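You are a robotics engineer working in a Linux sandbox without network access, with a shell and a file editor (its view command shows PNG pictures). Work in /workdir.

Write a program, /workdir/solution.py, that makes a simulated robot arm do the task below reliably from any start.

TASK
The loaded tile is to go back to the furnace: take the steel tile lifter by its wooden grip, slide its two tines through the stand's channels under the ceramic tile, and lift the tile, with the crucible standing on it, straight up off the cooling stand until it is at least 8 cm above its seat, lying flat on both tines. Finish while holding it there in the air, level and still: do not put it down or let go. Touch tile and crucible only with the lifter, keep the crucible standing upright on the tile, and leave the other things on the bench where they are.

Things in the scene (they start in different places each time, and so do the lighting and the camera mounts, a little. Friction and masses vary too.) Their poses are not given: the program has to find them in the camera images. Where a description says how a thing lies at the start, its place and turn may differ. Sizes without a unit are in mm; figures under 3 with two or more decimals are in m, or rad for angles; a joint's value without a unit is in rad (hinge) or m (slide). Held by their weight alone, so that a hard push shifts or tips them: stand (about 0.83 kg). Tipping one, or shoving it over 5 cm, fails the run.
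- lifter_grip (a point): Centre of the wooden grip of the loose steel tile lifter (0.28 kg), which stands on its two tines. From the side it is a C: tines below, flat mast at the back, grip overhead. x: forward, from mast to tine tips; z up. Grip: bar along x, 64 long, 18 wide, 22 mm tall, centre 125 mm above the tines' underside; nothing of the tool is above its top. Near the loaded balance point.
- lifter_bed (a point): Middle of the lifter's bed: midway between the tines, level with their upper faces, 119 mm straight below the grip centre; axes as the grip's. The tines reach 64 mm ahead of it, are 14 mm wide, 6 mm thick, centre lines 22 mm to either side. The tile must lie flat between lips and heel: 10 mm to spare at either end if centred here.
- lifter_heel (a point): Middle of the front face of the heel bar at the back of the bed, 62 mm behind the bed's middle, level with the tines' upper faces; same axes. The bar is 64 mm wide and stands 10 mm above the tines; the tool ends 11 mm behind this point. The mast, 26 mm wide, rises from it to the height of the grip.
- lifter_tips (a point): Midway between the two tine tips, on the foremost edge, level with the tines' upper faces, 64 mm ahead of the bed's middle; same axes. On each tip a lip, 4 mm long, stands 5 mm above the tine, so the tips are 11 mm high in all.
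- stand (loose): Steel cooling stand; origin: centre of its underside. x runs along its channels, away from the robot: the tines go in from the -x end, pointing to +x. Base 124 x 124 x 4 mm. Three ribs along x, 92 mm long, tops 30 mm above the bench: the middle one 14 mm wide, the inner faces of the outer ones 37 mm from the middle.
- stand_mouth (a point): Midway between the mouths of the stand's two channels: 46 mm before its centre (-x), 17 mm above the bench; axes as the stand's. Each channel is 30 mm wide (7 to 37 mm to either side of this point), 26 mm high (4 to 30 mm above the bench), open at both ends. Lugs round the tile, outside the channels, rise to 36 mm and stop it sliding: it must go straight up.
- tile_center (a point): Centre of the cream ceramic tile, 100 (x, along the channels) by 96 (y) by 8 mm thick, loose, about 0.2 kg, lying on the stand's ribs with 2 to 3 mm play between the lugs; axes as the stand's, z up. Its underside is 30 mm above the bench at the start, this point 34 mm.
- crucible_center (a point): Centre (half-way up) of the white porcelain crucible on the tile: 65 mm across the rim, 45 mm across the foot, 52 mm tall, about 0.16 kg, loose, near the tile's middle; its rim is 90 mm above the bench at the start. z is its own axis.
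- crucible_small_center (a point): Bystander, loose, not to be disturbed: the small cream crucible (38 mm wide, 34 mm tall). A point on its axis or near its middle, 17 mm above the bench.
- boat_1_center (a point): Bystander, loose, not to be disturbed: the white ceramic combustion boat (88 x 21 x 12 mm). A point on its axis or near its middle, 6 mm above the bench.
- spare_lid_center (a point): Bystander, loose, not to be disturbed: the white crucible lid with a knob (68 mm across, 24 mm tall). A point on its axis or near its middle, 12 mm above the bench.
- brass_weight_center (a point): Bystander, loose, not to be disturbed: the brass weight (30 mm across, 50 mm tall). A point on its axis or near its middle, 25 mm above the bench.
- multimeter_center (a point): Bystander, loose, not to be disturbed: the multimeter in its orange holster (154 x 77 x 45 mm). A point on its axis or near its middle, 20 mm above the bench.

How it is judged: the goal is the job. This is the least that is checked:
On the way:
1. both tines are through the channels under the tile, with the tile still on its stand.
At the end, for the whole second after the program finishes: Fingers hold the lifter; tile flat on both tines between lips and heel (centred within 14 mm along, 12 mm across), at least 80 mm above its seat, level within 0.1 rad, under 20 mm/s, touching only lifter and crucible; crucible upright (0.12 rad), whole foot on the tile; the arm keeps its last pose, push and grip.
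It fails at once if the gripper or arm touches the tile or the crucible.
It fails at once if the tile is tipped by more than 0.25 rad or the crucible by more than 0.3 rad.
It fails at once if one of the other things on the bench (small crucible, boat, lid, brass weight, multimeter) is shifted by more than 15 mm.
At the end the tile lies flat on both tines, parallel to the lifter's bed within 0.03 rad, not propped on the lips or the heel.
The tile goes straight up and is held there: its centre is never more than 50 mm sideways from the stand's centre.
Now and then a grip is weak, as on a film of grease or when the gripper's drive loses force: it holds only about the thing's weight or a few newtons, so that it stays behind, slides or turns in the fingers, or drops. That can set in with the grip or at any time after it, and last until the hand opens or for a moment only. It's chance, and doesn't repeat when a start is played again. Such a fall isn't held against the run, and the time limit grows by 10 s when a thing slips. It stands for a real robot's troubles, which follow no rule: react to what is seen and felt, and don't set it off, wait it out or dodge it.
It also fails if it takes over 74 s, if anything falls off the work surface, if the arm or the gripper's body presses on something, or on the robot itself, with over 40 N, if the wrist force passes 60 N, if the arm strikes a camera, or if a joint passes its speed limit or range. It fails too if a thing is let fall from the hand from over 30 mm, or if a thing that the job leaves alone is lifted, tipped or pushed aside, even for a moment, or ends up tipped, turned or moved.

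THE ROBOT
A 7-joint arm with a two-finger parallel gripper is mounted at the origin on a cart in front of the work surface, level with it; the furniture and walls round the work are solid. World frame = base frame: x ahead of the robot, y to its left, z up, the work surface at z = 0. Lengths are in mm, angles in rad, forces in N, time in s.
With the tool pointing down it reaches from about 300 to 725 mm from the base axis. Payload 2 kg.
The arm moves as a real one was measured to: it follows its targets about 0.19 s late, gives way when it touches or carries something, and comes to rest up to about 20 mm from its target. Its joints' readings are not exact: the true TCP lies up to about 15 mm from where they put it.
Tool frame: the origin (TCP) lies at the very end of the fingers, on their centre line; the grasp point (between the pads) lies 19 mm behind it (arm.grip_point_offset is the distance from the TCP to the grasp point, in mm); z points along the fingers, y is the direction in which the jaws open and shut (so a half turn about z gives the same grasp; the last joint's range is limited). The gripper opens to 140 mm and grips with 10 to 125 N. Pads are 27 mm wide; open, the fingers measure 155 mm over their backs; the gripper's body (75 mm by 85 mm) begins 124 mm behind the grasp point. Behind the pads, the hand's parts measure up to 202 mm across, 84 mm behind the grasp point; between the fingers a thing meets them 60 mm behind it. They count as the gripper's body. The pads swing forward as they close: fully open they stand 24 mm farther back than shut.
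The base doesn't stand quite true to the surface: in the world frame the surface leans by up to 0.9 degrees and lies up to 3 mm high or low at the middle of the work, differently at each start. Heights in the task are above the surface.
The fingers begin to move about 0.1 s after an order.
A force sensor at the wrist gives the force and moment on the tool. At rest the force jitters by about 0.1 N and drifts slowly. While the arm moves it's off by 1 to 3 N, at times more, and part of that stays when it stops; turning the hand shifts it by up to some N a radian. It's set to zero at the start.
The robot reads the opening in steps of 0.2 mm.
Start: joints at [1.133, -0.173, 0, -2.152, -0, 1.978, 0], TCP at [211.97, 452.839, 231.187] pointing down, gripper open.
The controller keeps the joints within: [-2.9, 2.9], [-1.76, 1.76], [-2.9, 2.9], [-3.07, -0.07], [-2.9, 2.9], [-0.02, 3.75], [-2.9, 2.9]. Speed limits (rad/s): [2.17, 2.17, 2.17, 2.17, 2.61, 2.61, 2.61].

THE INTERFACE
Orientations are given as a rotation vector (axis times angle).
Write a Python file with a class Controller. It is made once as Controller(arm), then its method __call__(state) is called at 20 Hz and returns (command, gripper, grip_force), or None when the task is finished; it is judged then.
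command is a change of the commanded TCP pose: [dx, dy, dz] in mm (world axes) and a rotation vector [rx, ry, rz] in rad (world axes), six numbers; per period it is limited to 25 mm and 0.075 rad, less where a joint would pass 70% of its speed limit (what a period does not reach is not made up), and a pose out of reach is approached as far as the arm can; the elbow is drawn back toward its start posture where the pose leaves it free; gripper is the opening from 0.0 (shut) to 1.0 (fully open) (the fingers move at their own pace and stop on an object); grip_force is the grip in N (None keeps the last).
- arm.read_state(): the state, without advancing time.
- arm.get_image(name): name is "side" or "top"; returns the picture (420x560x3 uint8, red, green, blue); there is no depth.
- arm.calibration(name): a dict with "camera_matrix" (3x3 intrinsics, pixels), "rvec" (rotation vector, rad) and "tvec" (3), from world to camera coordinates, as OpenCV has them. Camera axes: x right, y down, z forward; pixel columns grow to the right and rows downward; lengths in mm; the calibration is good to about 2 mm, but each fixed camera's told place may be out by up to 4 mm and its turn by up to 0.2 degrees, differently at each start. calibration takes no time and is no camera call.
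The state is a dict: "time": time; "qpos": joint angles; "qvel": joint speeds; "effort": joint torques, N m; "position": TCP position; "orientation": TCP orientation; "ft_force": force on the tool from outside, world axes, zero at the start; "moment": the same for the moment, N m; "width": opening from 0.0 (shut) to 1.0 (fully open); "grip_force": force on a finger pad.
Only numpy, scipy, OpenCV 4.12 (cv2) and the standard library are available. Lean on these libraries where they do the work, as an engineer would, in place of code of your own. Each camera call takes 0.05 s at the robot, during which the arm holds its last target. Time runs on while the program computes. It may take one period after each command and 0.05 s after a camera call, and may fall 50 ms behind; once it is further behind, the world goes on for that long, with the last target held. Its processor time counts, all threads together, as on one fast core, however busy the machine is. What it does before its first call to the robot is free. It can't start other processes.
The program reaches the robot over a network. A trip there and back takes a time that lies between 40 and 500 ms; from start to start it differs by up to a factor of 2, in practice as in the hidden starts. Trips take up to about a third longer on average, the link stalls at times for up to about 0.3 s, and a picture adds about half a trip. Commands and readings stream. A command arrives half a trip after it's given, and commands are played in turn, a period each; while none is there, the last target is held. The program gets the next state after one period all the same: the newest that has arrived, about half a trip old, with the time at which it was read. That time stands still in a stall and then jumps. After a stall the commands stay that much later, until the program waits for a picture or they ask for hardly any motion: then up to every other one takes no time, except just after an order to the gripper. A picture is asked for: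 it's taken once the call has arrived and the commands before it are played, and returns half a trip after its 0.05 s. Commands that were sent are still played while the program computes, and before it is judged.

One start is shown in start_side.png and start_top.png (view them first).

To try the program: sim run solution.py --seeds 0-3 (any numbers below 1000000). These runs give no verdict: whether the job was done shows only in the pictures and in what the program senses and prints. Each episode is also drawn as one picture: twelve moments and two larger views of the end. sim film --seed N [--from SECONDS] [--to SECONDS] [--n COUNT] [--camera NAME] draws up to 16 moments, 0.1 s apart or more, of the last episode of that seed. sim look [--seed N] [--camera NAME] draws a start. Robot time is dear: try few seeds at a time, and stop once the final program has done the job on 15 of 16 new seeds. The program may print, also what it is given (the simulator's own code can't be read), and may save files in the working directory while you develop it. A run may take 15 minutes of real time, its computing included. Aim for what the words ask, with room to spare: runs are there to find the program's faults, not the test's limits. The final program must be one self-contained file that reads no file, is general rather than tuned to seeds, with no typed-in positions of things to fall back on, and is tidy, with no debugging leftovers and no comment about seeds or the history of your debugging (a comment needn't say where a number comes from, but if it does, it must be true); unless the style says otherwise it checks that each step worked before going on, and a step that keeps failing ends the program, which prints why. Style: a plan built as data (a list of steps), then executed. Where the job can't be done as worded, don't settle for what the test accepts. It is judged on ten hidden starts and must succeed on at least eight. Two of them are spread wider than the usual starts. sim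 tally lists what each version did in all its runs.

View /workdir/start_side.png

View /workdir/start_top.png

```bash
cd /workdir; ls -la; sim --help; sim run --help; sim look --help; sim film --help; nproc; python3 -c "import cv2,scipy,numpy;print(cv2.__version__,scipy.__version__,numpy.__version__)"; pip list 2>/dev/null
```

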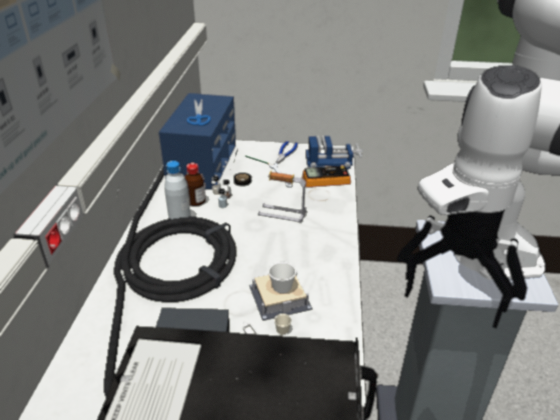

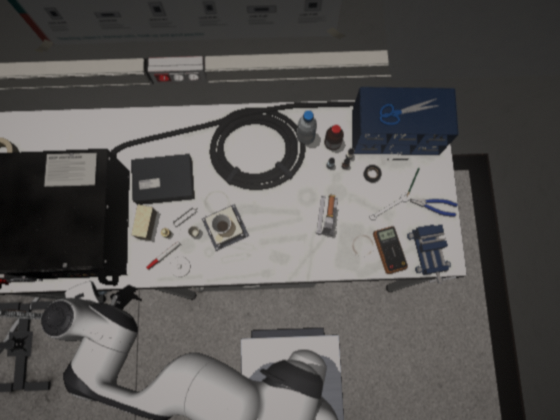

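```text
total 548
drwxr-xr-x  3 agent agent   4096 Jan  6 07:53 .
drwxr-xr-x 23 root  root    4096 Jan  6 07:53 ..
drwxr-xr-x  2 agent agent   4096 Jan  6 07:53 pics
-rw-r--r--  1 agent agent 289544 Jan  1  1970 start_side.png
-rw-r--r--  1 agent agent 257009 Jan  1  1970 start_top.png
usage: sim [-h] {run,look,film,tally} ...

positional arguments:
  {run,look,film,tally}

options:
  -h, --help            show this help message and exit
usage: sim run [-h] [--seeds SEEDS] [--film] program

positional arguments:
  program

options:
  -h, --help     show this help message and exit
  --seeds SEEDS
  --film
usage: sim look [-h] [--seed SEED] [--camera CAMERA]

options:
  -h, --help       show this help message and exit
  --seed SEED
  --camera CAMERA
usage: sim film [-h] [--seed SEED] [--from START] [--to STOP] [--n N]
                [--camera CAMERA]

options:
  -h, --help       show this help message and exit
  --seed SEED
  --from START
  --to STOP
  --n N
  --camera CAMERA
4
4.12.0 1.16.1 2.3.5
```

```bash
cd /workdir; sim look --seed 1; sim look --seed 2 --camera top; ls -la pics; sim tally
cat > grab.py <<'E'
import numpy as np, cv2, pickle, time, os
class Controller:
    def __init__(s, arm):
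        s.arm=arm
        d={}
        for n in ('side','top'):
            d[n]=arm.get_image(n); d[n+'2']=arm.get_image(n); d['c'+n]=arm.calibration(n)
        d['s']=arm.read_state()
        print(d['s'], d['cside'], d['ctop'], [a for a in dir(arm) if a[0]!='_'], arm.grip_point_offset)
        os.makedirs('data',exist_ok=True)
        k=len(os.listdir('data'))
        pickle.dump(d,open('data/g%d.pkl'%int(time.time()*1000),'wb'))
    def __call__(s,st): return None
E
sim run grab.py --seeds 0; ls data pics
```

```text
picture: /workdir/pics/look_1.png
picture: /workdir/pics/look_2.png
total 556
drwxr-xr-x 2 agent agent   4096 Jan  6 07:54 .
drwxr-xr-x 3 agent agent   4096 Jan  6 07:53 ..
-rw-r--r-- 1 agent agent 284162 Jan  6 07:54 look_1.png
-rw-r--r-- 1 agent agent 272617 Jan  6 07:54 look_2.png
no runs yet
seed 0: ran (2.21 s)
  peaks (forces smoothed over 0.04 s; joint_speed as a share of its limit): {'wrist_N': 0.03, 'joint_speed': 0.0}
  printed:
    {'time': 0.8583, 'qpos': array([ 1.13300213e+00, -1.69676709e-01,  7.11356848e-06, -2.15176314e+00,
            5.73960409e-06,  1.97839580e+00,  1.01182256e-05]), 'qvel': array([-0.00056098, -0.00107932, -0.00047526, -0.0010005 ,  0.00052214,
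            0.00137255,  0.00014156]), 'effort': array([-9.83377503e-02, -2.64734375e+01, -2.96247787e-01,  2.41234718e+01,
            6.83806669e-01,  2.63425852e+00,  2.14958610e-02]), 'position': array([211.80498868, 452.50092045, 229.30470618]), 'orientation': array([ 2.64915839,  1.68496898, -0.00489193]), 'ft_force': array([ 0.00662064, -0.21868817,  0.09367376]), 'moment': array([ 0.00435079,  0.00202693, -0.00040158]), 'grip_force': 0.0, 'width': 0.9998357142857143} {'camera_matrix': array([[512.56373097,   0.        , 283.68225199],
           [  0.        , 512.56373097, 217.62222556],
           [  0.        ,   0.        ,   1.        ]]), 'rvec': array([ 0.09267962, -2.7504004 ,  1.42038325]), 'tvec': array([ 512.53680371,   97.86259921, 1359.54002183])} {'camera_matrix': array([[477.00442125,   0.        , 283.4455536 ],
           [  0.        , 477.00442125, 212.93216417],
           [  0.        ,   0.        ,   1.        ]]), 'rvec': array([ 2.10243223, -2.10815224,  0.21917529]), 'tvec': array([  35.89769766,  540.1214271 , 1494.77501106])} ['Unreachable', 'calibration', 'get_image', 'grip_point_offset', 'read_state'] 18.8
1 run
data:
g1799222091649.pkl

pics:
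look_1.png
look_2.png
```

View /workdir/pics/look_1.png

View /workdir/pics/look_2.png

```bash
cd /workdir; cat > v.py <<'E'
import cv2,numpy as np,pickle,glob
a=cv2.imread('start_side.png')[150:350,220:380]; b=cv2.imread('start_top.png')[170:290,180:370]
cv2.imwrite('o1.png',cv2.resize(a,None,fx=6,fy=6,interpolation=cv2.INTER_CUBIC))
cv2.imwrite('o2.png',cv2.resize(b,None,fx=7,fy=7,interpolation=cv2.INTER_CUBIC))
d=pickle.load(open(glob.glob('data/*')[0],'rb'))
for n in('side','top'):
    c=d['c'+n];R=cv2.Rodrigues(c['rvec'])[0];print(-R.T@c['tvec'],R[2]); print((d[n].astype(float)-d[n+'2']).std())
E
python3 v.py
```

View /workdir/o1.png

View /workdir/o2.png

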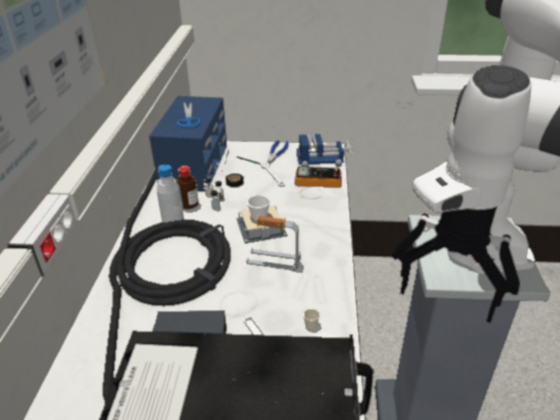

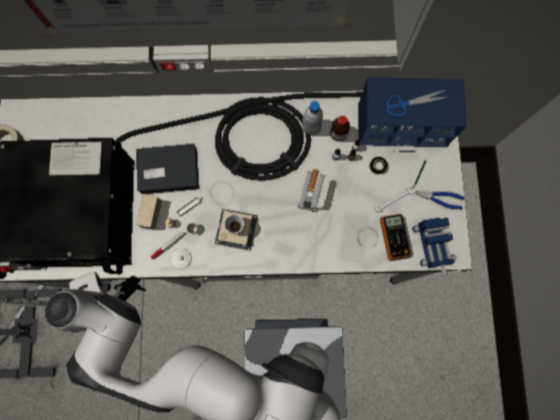

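```text
[ 423.0517088  1086.39305653  872.58094917] [ 0.06711807 -0.81291823 -0.57849729]
0.9677303121893261
[ 210.00633963   24.33409813 1575.65139653] [ 0.21262947  0.00650101 -0.97711127]
0.809426133212434
```

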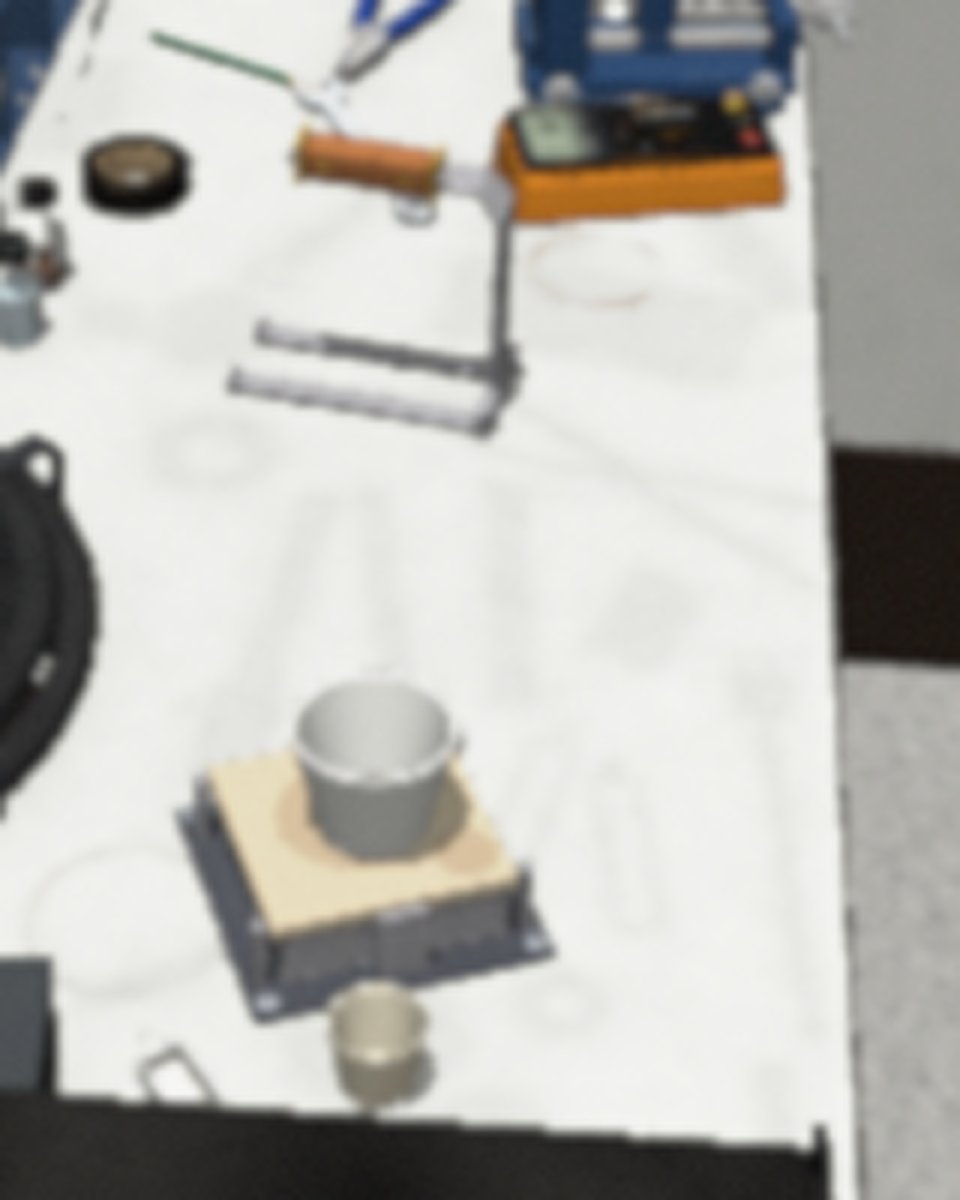

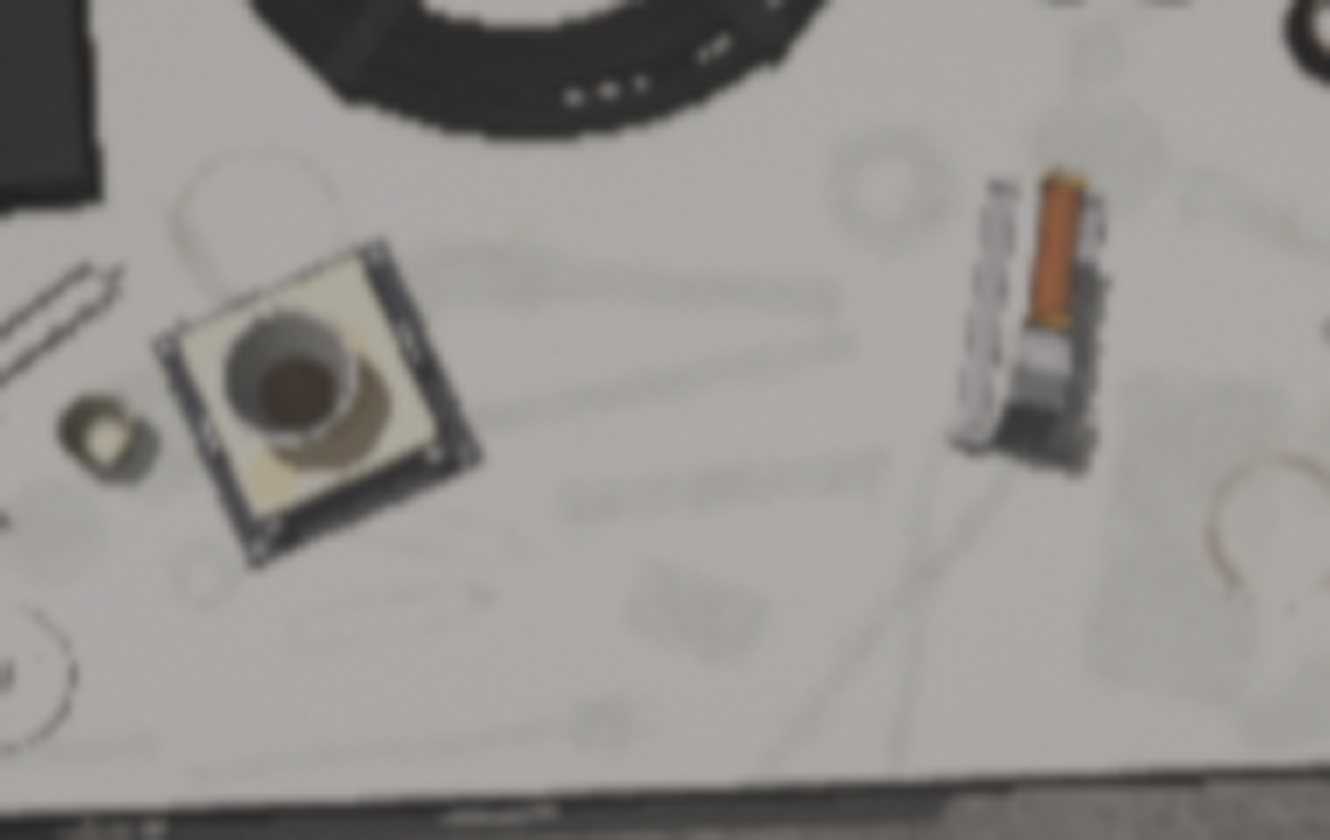

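```bash
cd /workdir; rm data/*; cat > grab.py <<'E'
import numpy as np, pickle, zlib
class Controller:
    def __init__(s, arm):
        d={}
        for n in ('side','top'):
            d[n]=arm.get_image(n); d['c'+n]=arm.calibration(n)
        k='%08x'%zlib.crc32(d['ctop']['tvec'].tobytes())
        print(k, arm.read_state()['time'])
        pickle.dump(d,open('data/%s.pkl'%k,'wb'))
    def __call__(s,st): return None
E
time sim run grab.py --seeds 0-19 | grep -v peaks | grep -v printed | paste - - | tee seeds.txt
python3 - <<'E'
import re,os,pickle,cv2,numpy as np
for l in open('seeds.txt'):
    m=re.match(r'seed (\d+).*\s([0-9a-f]{8}) ',l)
    if m: os.rename('data/%s.pkl'%m[2],'data/s%d.pkl'%int(m[1]))
D=[pickle.load(open('data/s%d.pkl'%i,'rb')) for i in range(20)]
def mos(ims,n): return np.vstack([np.hstack(ims[i:i+n]) for i in range(0,len(ims),n)])
cv2.imwrite('o1.png',cv2.resize(mos([d['top'][110:310,110:470,::-1] for d in D],4),None,fx=1.3,fy=1.3))
cv2.imwrite('o2.png',cv2.resize(mos([d['side'][130:370,170:410,::-1] for d in D],5),None,fx=1.5,fy=1.5))
E
```

View /workdir/o1.png

View /workdir/o2.png

```text
seed 0: ran (1.75 s)	    d0d86b93 0.3917
seed 1: ran (1.72 s)	    6cf8fb43 0.375
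seed 2: ran (1.75 s)	    e05c3e24 0.3833
seed 3: ran (1.64 s)	    6430a1b6 0.3
seed 4: ran (1.62 s)	    ea7952ca 0.2917
seed 5: ran (1.61 s)	    29dce498 0.275
seed 6: ran (1.66 s)	    a4ecc7b1 0.3167
seed 7: ran (1.59 s)	    7a8af1fb 0.2583
seed 8: ran (1.61 s)	    729f29ee 0.275
seed 9: ran (1.76 s)	    75484f85 0.3917
seed 10: ran (1.74 s)	    5d11132e 0.3833
seed 11: ran (1.76 s)	    5d16d47c 0.4
seed 12: ran (1.64 s)	    3e8aa1f9 0.3083
seed 13: ran (1.72 s)	    bfe17057 0.375
seed 14: ran (1.67 s)	    cc9b8c45 0.325
seed 15: ran (1.61 s)	    d3e401e3 0.275
seed 16: ran (1.59 s)	    e2211afe 0.2583
seed 17: ran (1.67 s)	    1168d8ae 0.3333
seed 18: ran (1.6 s)	    3eebe2eb 0.2667
seed 19: ran (1.67 s)	    a6529b30 0.325
20 run	

real	0m43.074s
user	0m0.047s
sys	0m0.020s
```

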